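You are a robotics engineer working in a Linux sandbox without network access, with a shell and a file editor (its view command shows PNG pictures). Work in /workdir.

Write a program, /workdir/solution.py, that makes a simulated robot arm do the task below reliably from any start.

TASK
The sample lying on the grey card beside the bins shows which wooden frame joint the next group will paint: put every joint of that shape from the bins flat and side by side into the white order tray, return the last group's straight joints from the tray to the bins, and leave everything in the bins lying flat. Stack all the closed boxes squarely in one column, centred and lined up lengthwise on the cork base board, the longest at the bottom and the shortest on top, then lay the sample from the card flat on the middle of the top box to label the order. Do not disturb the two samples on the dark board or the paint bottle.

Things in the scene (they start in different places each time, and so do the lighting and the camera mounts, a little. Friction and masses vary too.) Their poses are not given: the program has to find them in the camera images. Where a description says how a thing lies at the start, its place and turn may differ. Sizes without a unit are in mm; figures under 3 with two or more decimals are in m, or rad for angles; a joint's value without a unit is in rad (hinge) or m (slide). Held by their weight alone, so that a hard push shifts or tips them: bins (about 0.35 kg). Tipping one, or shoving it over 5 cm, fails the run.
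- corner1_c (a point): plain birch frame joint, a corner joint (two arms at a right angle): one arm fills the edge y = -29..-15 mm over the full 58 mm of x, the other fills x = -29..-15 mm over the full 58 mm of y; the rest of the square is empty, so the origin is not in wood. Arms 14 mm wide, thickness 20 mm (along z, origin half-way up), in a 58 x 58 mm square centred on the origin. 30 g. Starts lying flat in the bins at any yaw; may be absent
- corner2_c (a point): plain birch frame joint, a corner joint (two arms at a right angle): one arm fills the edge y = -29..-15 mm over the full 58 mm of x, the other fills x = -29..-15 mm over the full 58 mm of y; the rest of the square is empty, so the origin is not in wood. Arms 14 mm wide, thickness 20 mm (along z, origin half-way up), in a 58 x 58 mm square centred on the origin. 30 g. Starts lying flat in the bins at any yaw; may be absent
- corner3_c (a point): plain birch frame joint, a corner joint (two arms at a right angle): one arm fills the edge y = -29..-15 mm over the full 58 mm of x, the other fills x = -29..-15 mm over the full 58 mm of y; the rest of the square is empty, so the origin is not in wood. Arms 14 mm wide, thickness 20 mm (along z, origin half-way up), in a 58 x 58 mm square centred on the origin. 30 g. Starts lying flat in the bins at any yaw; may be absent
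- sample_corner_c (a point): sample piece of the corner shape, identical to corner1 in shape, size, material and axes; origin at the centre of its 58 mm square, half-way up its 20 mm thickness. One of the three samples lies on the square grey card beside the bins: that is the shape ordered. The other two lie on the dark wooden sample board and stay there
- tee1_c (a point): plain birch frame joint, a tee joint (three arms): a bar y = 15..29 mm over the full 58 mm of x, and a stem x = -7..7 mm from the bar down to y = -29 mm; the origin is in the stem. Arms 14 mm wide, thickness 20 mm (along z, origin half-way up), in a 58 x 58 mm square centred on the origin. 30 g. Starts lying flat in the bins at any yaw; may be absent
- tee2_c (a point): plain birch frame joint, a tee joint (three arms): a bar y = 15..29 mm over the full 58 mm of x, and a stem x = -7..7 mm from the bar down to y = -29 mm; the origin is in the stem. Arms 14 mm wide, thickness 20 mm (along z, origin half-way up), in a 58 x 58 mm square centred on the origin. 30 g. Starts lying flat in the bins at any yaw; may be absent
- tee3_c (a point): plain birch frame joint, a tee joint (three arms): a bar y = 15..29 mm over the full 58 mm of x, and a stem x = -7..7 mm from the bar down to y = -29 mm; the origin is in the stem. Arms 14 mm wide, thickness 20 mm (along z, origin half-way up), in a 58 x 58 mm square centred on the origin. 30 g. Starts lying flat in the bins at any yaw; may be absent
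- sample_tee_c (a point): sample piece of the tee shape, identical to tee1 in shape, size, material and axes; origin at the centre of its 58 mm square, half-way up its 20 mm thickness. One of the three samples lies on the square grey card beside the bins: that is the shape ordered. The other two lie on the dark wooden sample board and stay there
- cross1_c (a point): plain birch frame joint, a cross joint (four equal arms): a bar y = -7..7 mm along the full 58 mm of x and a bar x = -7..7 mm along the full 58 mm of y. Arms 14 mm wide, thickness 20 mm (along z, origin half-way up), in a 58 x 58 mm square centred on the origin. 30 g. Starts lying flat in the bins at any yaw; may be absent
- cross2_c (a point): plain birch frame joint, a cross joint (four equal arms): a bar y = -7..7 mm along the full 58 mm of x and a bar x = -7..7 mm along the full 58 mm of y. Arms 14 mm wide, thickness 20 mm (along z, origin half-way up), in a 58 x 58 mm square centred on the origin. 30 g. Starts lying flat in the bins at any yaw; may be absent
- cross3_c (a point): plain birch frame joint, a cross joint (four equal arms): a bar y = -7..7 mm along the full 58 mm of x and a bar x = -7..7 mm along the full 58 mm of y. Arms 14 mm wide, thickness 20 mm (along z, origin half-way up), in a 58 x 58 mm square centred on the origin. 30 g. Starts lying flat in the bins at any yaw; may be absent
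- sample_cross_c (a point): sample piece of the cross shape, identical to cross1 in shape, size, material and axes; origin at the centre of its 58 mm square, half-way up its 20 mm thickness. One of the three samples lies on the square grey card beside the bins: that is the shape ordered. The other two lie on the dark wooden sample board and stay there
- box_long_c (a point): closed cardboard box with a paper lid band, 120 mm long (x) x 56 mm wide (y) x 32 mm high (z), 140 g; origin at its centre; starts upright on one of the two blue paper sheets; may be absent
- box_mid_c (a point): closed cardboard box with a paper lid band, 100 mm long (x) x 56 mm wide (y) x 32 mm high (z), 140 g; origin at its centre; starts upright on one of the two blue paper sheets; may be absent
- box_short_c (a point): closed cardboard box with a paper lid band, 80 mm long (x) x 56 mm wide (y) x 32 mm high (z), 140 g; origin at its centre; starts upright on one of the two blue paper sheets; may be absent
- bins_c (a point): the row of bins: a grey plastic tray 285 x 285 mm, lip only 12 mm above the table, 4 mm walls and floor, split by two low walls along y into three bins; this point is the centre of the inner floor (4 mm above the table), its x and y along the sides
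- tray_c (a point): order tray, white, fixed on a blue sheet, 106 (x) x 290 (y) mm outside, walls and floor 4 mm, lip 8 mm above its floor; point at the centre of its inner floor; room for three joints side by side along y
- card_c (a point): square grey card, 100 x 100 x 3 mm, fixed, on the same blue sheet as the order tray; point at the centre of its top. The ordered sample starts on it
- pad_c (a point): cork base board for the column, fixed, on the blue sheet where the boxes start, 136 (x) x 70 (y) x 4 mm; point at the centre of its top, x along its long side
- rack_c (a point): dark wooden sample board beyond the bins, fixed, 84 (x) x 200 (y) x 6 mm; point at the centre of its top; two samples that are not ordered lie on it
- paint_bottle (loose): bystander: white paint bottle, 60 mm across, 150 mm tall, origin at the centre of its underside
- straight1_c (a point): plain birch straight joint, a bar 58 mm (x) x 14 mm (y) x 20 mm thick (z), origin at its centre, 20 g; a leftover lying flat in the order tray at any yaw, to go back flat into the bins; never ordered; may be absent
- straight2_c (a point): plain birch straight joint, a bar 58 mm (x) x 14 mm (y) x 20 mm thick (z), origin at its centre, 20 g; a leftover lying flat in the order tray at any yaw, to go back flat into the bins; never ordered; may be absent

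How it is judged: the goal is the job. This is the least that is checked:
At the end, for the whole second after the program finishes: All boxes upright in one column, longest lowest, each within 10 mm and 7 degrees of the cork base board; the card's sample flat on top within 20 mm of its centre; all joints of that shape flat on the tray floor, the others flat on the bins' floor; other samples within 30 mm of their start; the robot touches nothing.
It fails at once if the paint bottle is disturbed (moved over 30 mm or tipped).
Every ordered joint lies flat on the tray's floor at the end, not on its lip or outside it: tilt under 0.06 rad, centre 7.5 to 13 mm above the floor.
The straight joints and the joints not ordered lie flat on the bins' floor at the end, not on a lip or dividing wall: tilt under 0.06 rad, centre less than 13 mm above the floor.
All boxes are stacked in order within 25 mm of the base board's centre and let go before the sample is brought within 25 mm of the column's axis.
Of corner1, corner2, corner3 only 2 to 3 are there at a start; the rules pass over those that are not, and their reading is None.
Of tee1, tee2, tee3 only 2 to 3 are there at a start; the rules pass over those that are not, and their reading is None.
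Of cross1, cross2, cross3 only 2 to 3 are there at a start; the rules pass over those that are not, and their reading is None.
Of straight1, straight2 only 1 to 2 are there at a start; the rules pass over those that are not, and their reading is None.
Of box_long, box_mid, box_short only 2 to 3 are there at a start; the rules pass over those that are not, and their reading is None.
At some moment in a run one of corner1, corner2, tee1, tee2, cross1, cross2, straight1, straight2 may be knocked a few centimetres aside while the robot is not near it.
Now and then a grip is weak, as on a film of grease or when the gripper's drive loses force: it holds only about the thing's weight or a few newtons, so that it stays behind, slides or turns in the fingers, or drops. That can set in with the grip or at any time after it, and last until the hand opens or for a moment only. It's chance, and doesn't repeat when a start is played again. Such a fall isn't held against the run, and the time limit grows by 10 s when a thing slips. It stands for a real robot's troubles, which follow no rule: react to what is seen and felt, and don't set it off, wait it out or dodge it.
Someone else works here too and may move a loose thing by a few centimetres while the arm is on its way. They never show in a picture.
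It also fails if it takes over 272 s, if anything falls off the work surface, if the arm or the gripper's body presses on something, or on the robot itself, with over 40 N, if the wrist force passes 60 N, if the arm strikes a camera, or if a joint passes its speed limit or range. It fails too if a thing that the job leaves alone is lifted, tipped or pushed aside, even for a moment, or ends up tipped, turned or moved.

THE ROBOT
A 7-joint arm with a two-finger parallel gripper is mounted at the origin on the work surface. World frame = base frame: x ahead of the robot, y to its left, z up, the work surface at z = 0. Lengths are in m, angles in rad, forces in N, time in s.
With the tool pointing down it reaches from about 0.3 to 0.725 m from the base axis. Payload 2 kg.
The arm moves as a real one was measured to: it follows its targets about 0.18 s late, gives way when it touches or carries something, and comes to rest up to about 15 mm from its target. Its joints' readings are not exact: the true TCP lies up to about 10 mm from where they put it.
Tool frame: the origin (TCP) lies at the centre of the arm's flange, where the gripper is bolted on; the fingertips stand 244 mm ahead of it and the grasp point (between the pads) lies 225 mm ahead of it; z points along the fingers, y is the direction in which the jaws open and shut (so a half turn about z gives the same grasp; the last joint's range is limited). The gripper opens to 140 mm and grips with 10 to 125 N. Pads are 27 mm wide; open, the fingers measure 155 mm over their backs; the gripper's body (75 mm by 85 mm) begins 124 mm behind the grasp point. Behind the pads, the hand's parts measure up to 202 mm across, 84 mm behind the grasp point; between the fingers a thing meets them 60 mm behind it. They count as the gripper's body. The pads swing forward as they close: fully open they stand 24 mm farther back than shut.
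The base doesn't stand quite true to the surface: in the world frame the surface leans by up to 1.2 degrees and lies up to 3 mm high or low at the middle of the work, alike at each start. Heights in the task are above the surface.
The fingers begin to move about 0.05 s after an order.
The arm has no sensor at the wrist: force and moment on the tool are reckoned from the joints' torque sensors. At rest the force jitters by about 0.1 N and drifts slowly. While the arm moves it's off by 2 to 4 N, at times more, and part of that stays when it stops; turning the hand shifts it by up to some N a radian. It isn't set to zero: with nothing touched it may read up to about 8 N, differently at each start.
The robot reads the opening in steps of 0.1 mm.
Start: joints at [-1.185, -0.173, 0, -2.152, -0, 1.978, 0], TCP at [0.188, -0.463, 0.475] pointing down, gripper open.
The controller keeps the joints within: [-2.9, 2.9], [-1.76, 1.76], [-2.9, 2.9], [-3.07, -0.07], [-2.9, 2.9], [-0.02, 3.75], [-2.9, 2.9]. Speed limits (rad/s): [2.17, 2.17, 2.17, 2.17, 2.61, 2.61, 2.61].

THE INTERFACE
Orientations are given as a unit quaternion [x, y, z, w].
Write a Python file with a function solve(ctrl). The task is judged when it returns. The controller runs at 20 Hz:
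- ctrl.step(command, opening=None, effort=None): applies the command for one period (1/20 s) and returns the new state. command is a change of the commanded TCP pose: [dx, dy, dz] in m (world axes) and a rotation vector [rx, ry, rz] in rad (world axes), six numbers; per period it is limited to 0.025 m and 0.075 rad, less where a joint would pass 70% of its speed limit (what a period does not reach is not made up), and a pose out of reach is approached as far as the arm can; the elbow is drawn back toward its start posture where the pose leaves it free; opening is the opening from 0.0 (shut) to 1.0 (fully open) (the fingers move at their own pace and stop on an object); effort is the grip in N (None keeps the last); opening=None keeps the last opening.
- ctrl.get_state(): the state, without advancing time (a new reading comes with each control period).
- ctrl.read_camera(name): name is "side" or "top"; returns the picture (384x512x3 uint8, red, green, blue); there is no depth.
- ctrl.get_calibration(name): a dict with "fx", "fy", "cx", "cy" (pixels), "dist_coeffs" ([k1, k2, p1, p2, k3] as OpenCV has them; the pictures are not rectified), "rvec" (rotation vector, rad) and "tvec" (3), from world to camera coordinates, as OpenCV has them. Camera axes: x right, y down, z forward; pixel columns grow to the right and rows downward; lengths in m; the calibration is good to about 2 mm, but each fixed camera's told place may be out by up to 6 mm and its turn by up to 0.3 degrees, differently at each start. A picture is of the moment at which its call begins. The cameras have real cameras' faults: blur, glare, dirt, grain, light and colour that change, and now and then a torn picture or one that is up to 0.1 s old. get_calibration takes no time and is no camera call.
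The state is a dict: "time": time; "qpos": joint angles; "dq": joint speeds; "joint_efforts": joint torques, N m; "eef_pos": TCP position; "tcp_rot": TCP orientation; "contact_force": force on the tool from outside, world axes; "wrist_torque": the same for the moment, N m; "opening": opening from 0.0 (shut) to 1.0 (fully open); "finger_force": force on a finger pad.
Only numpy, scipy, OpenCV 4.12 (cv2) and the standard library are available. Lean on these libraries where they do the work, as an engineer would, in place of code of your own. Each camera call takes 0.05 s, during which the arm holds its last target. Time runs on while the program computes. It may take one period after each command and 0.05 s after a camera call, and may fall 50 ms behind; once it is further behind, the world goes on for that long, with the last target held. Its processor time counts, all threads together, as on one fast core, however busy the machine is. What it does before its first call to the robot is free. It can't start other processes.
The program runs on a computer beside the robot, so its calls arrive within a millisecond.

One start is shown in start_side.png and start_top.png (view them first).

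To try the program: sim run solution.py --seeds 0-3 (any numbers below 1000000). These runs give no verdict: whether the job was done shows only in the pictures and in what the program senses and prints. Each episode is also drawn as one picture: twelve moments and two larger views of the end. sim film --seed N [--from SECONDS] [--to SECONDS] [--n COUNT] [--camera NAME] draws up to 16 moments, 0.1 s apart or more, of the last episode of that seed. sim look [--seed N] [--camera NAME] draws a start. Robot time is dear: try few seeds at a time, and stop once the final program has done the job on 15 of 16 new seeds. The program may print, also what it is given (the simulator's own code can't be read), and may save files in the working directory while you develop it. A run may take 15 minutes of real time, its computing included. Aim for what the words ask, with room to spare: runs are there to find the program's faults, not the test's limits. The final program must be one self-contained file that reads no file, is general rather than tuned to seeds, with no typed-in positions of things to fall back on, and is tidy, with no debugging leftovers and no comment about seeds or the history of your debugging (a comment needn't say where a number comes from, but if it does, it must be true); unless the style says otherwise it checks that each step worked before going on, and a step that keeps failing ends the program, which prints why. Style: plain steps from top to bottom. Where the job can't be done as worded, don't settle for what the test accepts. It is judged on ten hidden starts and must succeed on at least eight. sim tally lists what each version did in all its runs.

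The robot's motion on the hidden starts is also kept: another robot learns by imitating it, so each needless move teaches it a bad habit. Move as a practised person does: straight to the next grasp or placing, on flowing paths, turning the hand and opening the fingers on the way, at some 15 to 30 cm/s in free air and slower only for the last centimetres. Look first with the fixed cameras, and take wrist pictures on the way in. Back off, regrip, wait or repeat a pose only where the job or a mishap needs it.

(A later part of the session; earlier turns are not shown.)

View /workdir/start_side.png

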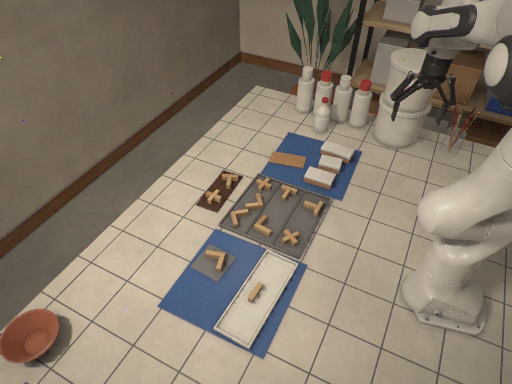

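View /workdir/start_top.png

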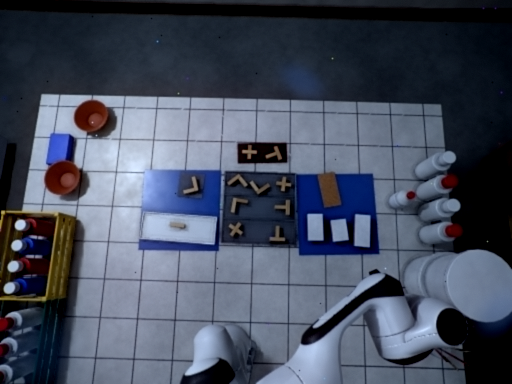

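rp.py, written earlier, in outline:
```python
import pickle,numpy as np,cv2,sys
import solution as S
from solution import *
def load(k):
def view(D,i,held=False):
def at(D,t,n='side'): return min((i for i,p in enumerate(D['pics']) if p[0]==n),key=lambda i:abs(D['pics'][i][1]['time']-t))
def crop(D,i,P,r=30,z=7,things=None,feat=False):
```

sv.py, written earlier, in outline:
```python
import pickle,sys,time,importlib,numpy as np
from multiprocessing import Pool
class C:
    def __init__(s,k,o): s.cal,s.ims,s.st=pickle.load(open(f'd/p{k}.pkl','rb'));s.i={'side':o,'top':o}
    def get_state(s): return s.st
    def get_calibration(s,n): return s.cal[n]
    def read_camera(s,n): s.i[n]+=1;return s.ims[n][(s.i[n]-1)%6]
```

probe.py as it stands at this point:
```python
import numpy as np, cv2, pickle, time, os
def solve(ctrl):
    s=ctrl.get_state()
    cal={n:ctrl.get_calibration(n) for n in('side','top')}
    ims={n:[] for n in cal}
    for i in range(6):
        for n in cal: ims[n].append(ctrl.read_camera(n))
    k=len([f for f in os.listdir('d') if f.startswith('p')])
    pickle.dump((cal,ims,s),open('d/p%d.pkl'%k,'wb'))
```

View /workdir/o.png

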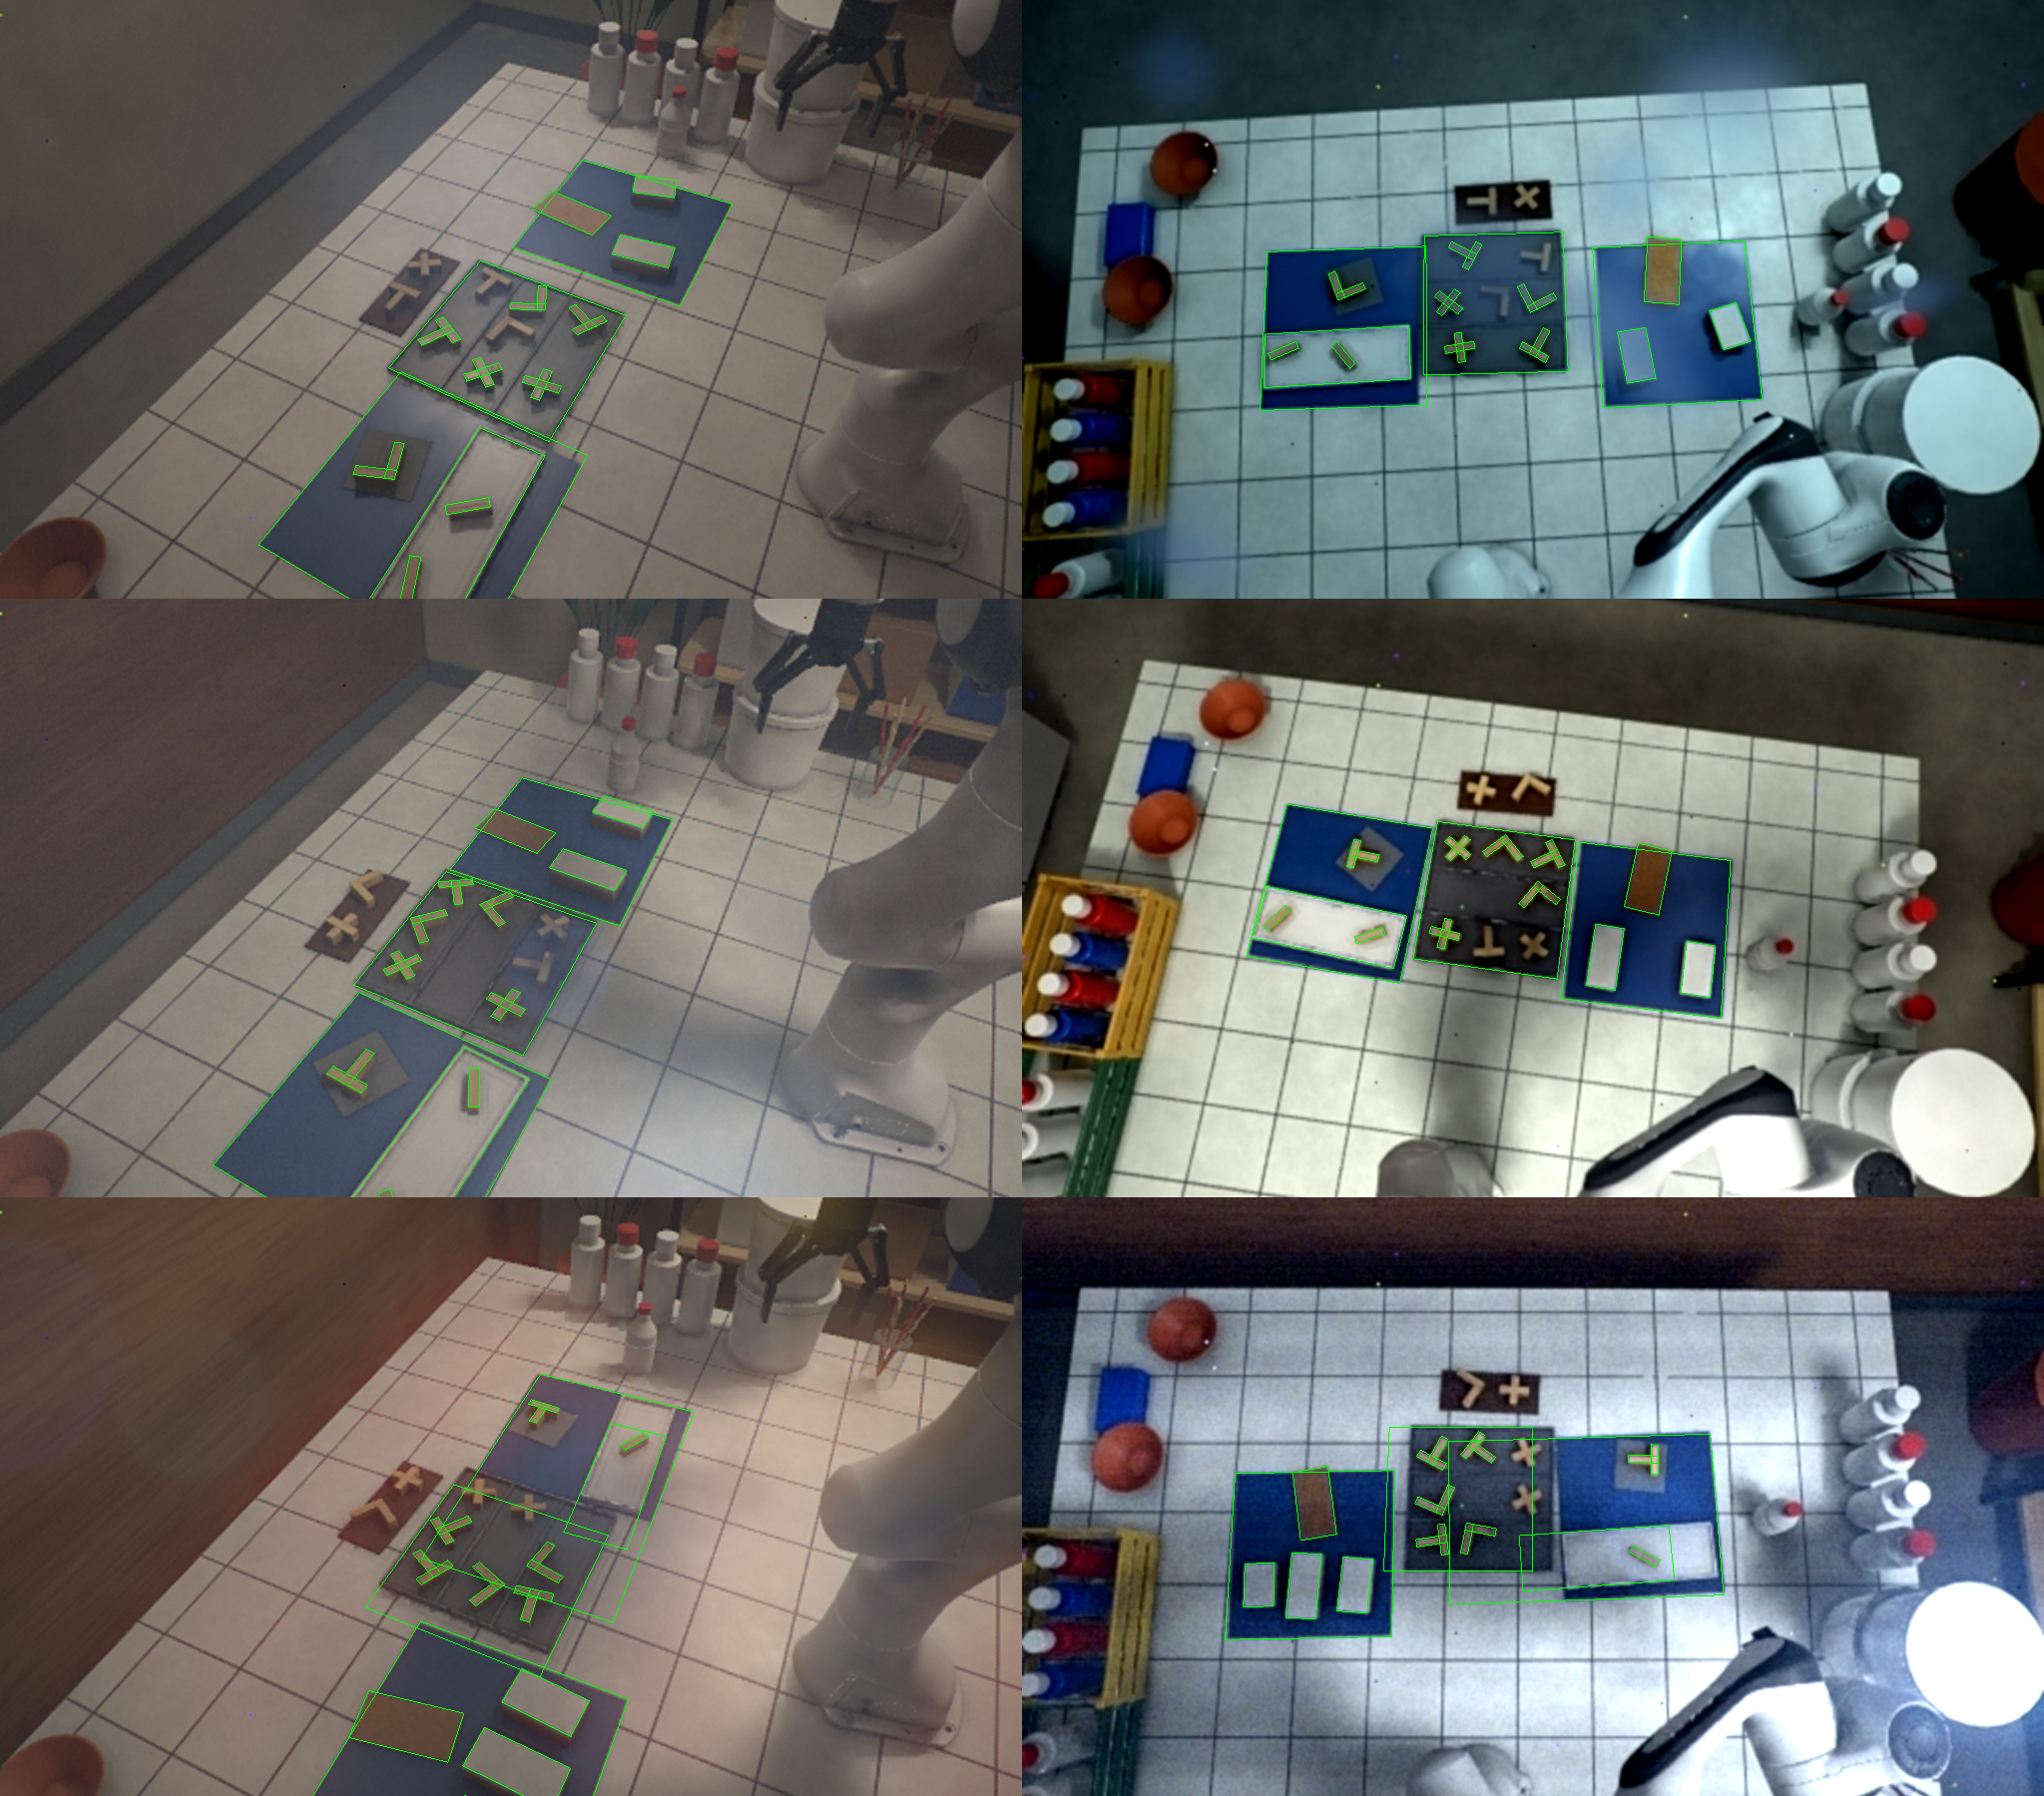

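```bash
cd /workdir && export OPENBLAS_NUM_THREADS=1 && cp solution.py sol_v6.py && cat > c2.py <<'E'
from rp import *
import sv,sys
rows=[]
def views_of(k,o=0):
    c=sv.C(k,o);sc=Scene.__new__(Scene);sc.ctrl,sc.arm,sc.held=c,Arm(c),None
    sc.cameras={n:Camera(n,c.get_calibration(n)) for n in('side','top')}
    v=sc.still_views();register(v);return v
if __name__=='__main__':
  for k in map(int,sys.argv[1:]):
    views=views_of(k)
    side, top = (cv2.split(v.camera.rectify(np.dstack([v.warmth, v.light, v.free, v.blueness,v.wood]), WORK_AREA, 6 * MM)) for v in views)
    a=side[0] / np.percentile(side[0][::3, ::3], 10); b=top[3] / np.percentile(top[3][::3, ::3], 90)
    print(k,np.percentile(side[0][::3, ::3], 10),np.percentile(top[3][::3, ::3], 90))
    ms=[a*.7+.1,b*.7+.1,side[4]*2.5+.5,top[4]*2.5+.5]
    rows.append(np.hstack([np.uint8(np.clip(m*255,0,255)).T[::-1,::-1] for m in ms]))
  cv2.imwrite('o.png',np.vstack(rows))
E
python3 c2.py 36 59 76 70 40
```

View /workdir/o.png

```bash
cd /workdir && ls d | grep -c '^p'; (time sim run probe.py --seeds 84-131) 2>&1 | tail -5; ls d | grep -c '^p'
```

```text
36 -0.14348163 0.14333618
59 -0.18152457 0.20706141
76 -0.09752268 0.18012284
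70 -0.016113464 0.10512913
40 -0.059521314 0.19481437
```

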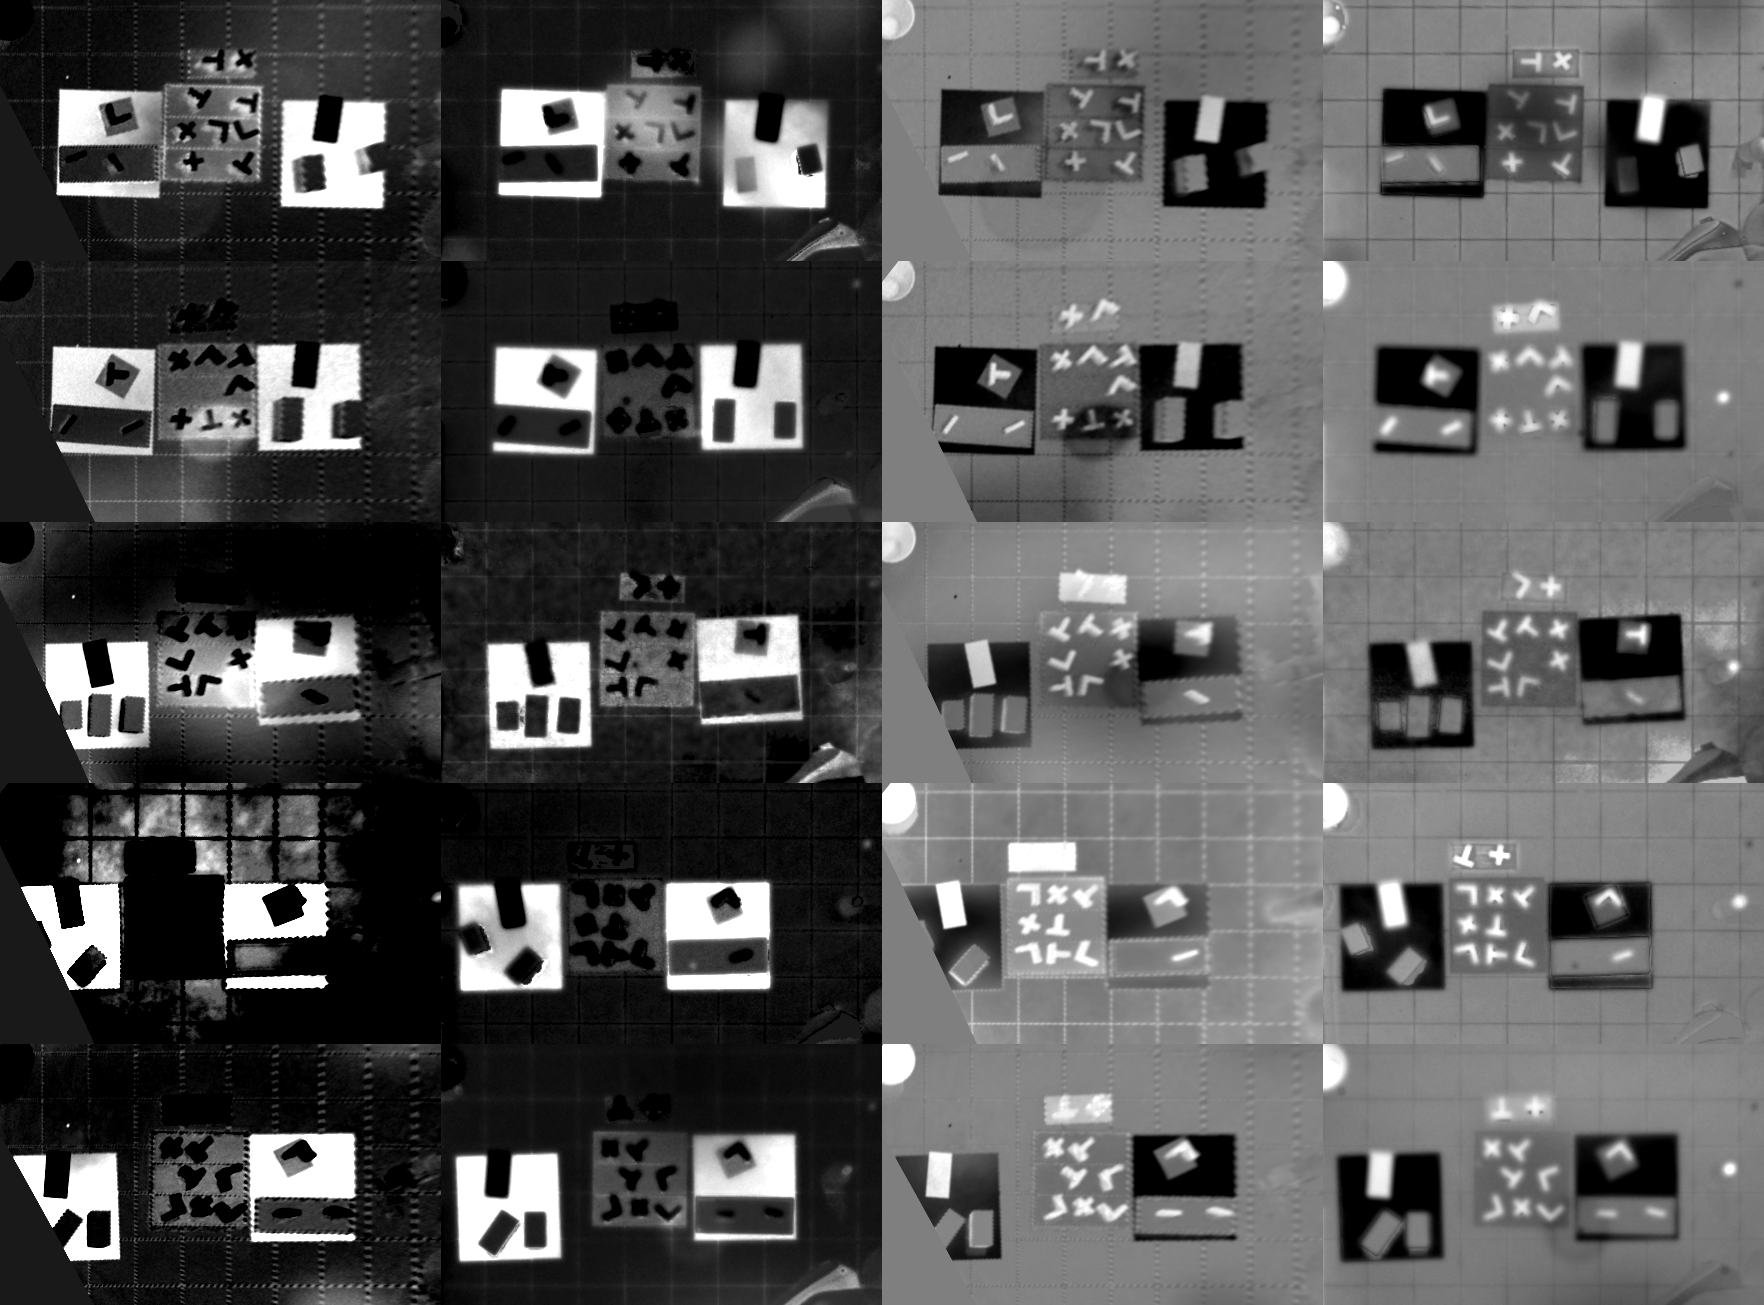

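```text
84
48 run

real	1m43.485s
user	0m0.034s
sys	0m0.008s
132
```

```bash
cd /workdir && export OPENBLAS_NUM_THREADS=1 && cat > c3.py <<'E'
from rp import *
import sv,pickle
from c2 import views_of
from multiprocessing import Pool
def run(k):
    c=sv.C(k,0)
    try: sc=Scene(c,Arm(c))
    except Failure as f: print(k,f);return None
    return {n:getattr(sc,n) for n in('box_sheet','tray_sheet','cork','bins','tray','loose','bottles')}
if __name__=='__main__':
    with Pool(4) as p: o=p.map(run,range(132))
    pickle.dump(o,open('ref6.pkl','wb'))
    ok=[x for x in o if x]
    def st(n,a): a=np.array(a);print('%-22s'%n,np.percentile(a,[0,3,50,97,100],axis=0).T.round(3).tolist())
    for n in('box_sheet','tray_sheet'):
        st(n+' half',[x[n].blocks[0,[1,3]] for x in ok]);st(n+' yaw',[np.degrees(wrap(x[n].yaw,np.pi/2)) for x in ok]);st(n+' |yaw|',[abs(np.degrees(wrap(x[n].yaw,np.pi))) for x in ok])
        st(n+' pos',[[x[n].pos[0],abs(x[n].pos[1]-x['bins'].pos[1])] for x in ok])
    for n in('cork','bins','tray'): st(n+' yaw',[np.degrees(wrap(x[n].yaw,np.pi)) for x in ok])
    st('cork rel',[(x['cork'].pos-x['box_sheet'].pos)[:2] for x in ok]);st('tray rel',[(x['tray'].pos-x['tray_sheet'].pos)[:2] for x in ok])
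    st('cork relyaw',[np.degrees(wrap(x['cork'].yaw-x['box_sheet'].yaw,np.pi/2)) for x in ok]);st('tray relyaw',[np.degrees(wrap(x['tray'].yaw-x['tray_sheet'].yaw,np.pi/2)) for x in ok])
    st('bins',[x['bins'].pos[:2] for x in ok])
E
python3 c3.py
```

```text
59 the pictures show 1 sample and an impossible set of things: ['corner', 'tee', 'cross', 'corner', 'cross', 'straight', 'straight', 'long box', 'mid box']
76 the pictures show 1 sample and an impossible set of things: ['tee', 'tee', 'corner', 'tee', 'corner', 'straight', 'long box', 'mid box', 'short box']
36 the pictures show 1 sample and an impossible set of things: ['tee', 'cross', 'cross', 'corner', 'tee', 'straight', 'straight', 'mid box', 'short box']
87 the pictures show 1 sample and an impossible set of things: ['tee', 'tee', 'cross', 'cross', 'corner', 'straight', 'long box', 'short box']
box_sheet half         [[0.158, 0.159, 0.16, 0.162, 0.163], [0.154, 0.154, 0.156, 0.159, 0.161]]
box_sheet yaw          [-3.053, -2.675, 0.0, 2.806, 3.094]
box_sheet |yaw|        [0.0, 0.0, 1.34, 2.881, 87.839]
box_sheet pos          [[0.414, 0.424, 0.492, 0.544, 0.586], [0.296, 0.299, 0.333, 0.475, 0.494]]
tray_sheet half        [[0.157, 0.159, 0.16, 0.163, 0.163], [0.153, 0.154, 0.156, 0.16, 0.162]]
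tray_sheet yaw         [-2.961, -2.692, 0.0, 2.667, 2.899]
tray_sheet |yaw|       [0.0, 0.0, 1.507, 2.91, 90.0]
tray_sheet pos         [[0.446, 0.472, 0.499, 0.531, 0.535], [0.295, 0.299, 0.309, 0.318, 0.322]]
cork yaw               [-12.211, -10.462, 0.141, 10.26, 13.599]
bins yaw               [-2.429, -2.041, -0.07, 2.32, 2.436]
tray yaw               [-5.496, -5.1, 0.034, 4.948, 5.334]
cork rel               [[0.092, 0.094, 0.102, 0.109, 0.11], [-0.042, -0.038, -0.006, 0.034, 0.042]]
tray rel               [[-0.086, -0.085, -0.074, -0.063, -0.062], [-0.015, -0.011, -0.002, 0.009, 0.011]]
cork relyaw            [-12.211, -10.215, -0.787, 10.998, 11.308]
tray relyaw            [-3.935, -3.207, -0.047, 3.409, 3.584]
bins                   [[0.484, 0.505, 0.526, 0.561, 0.565], [-0.122, -0.104, 0.0, 0.099, 0.107]]
```

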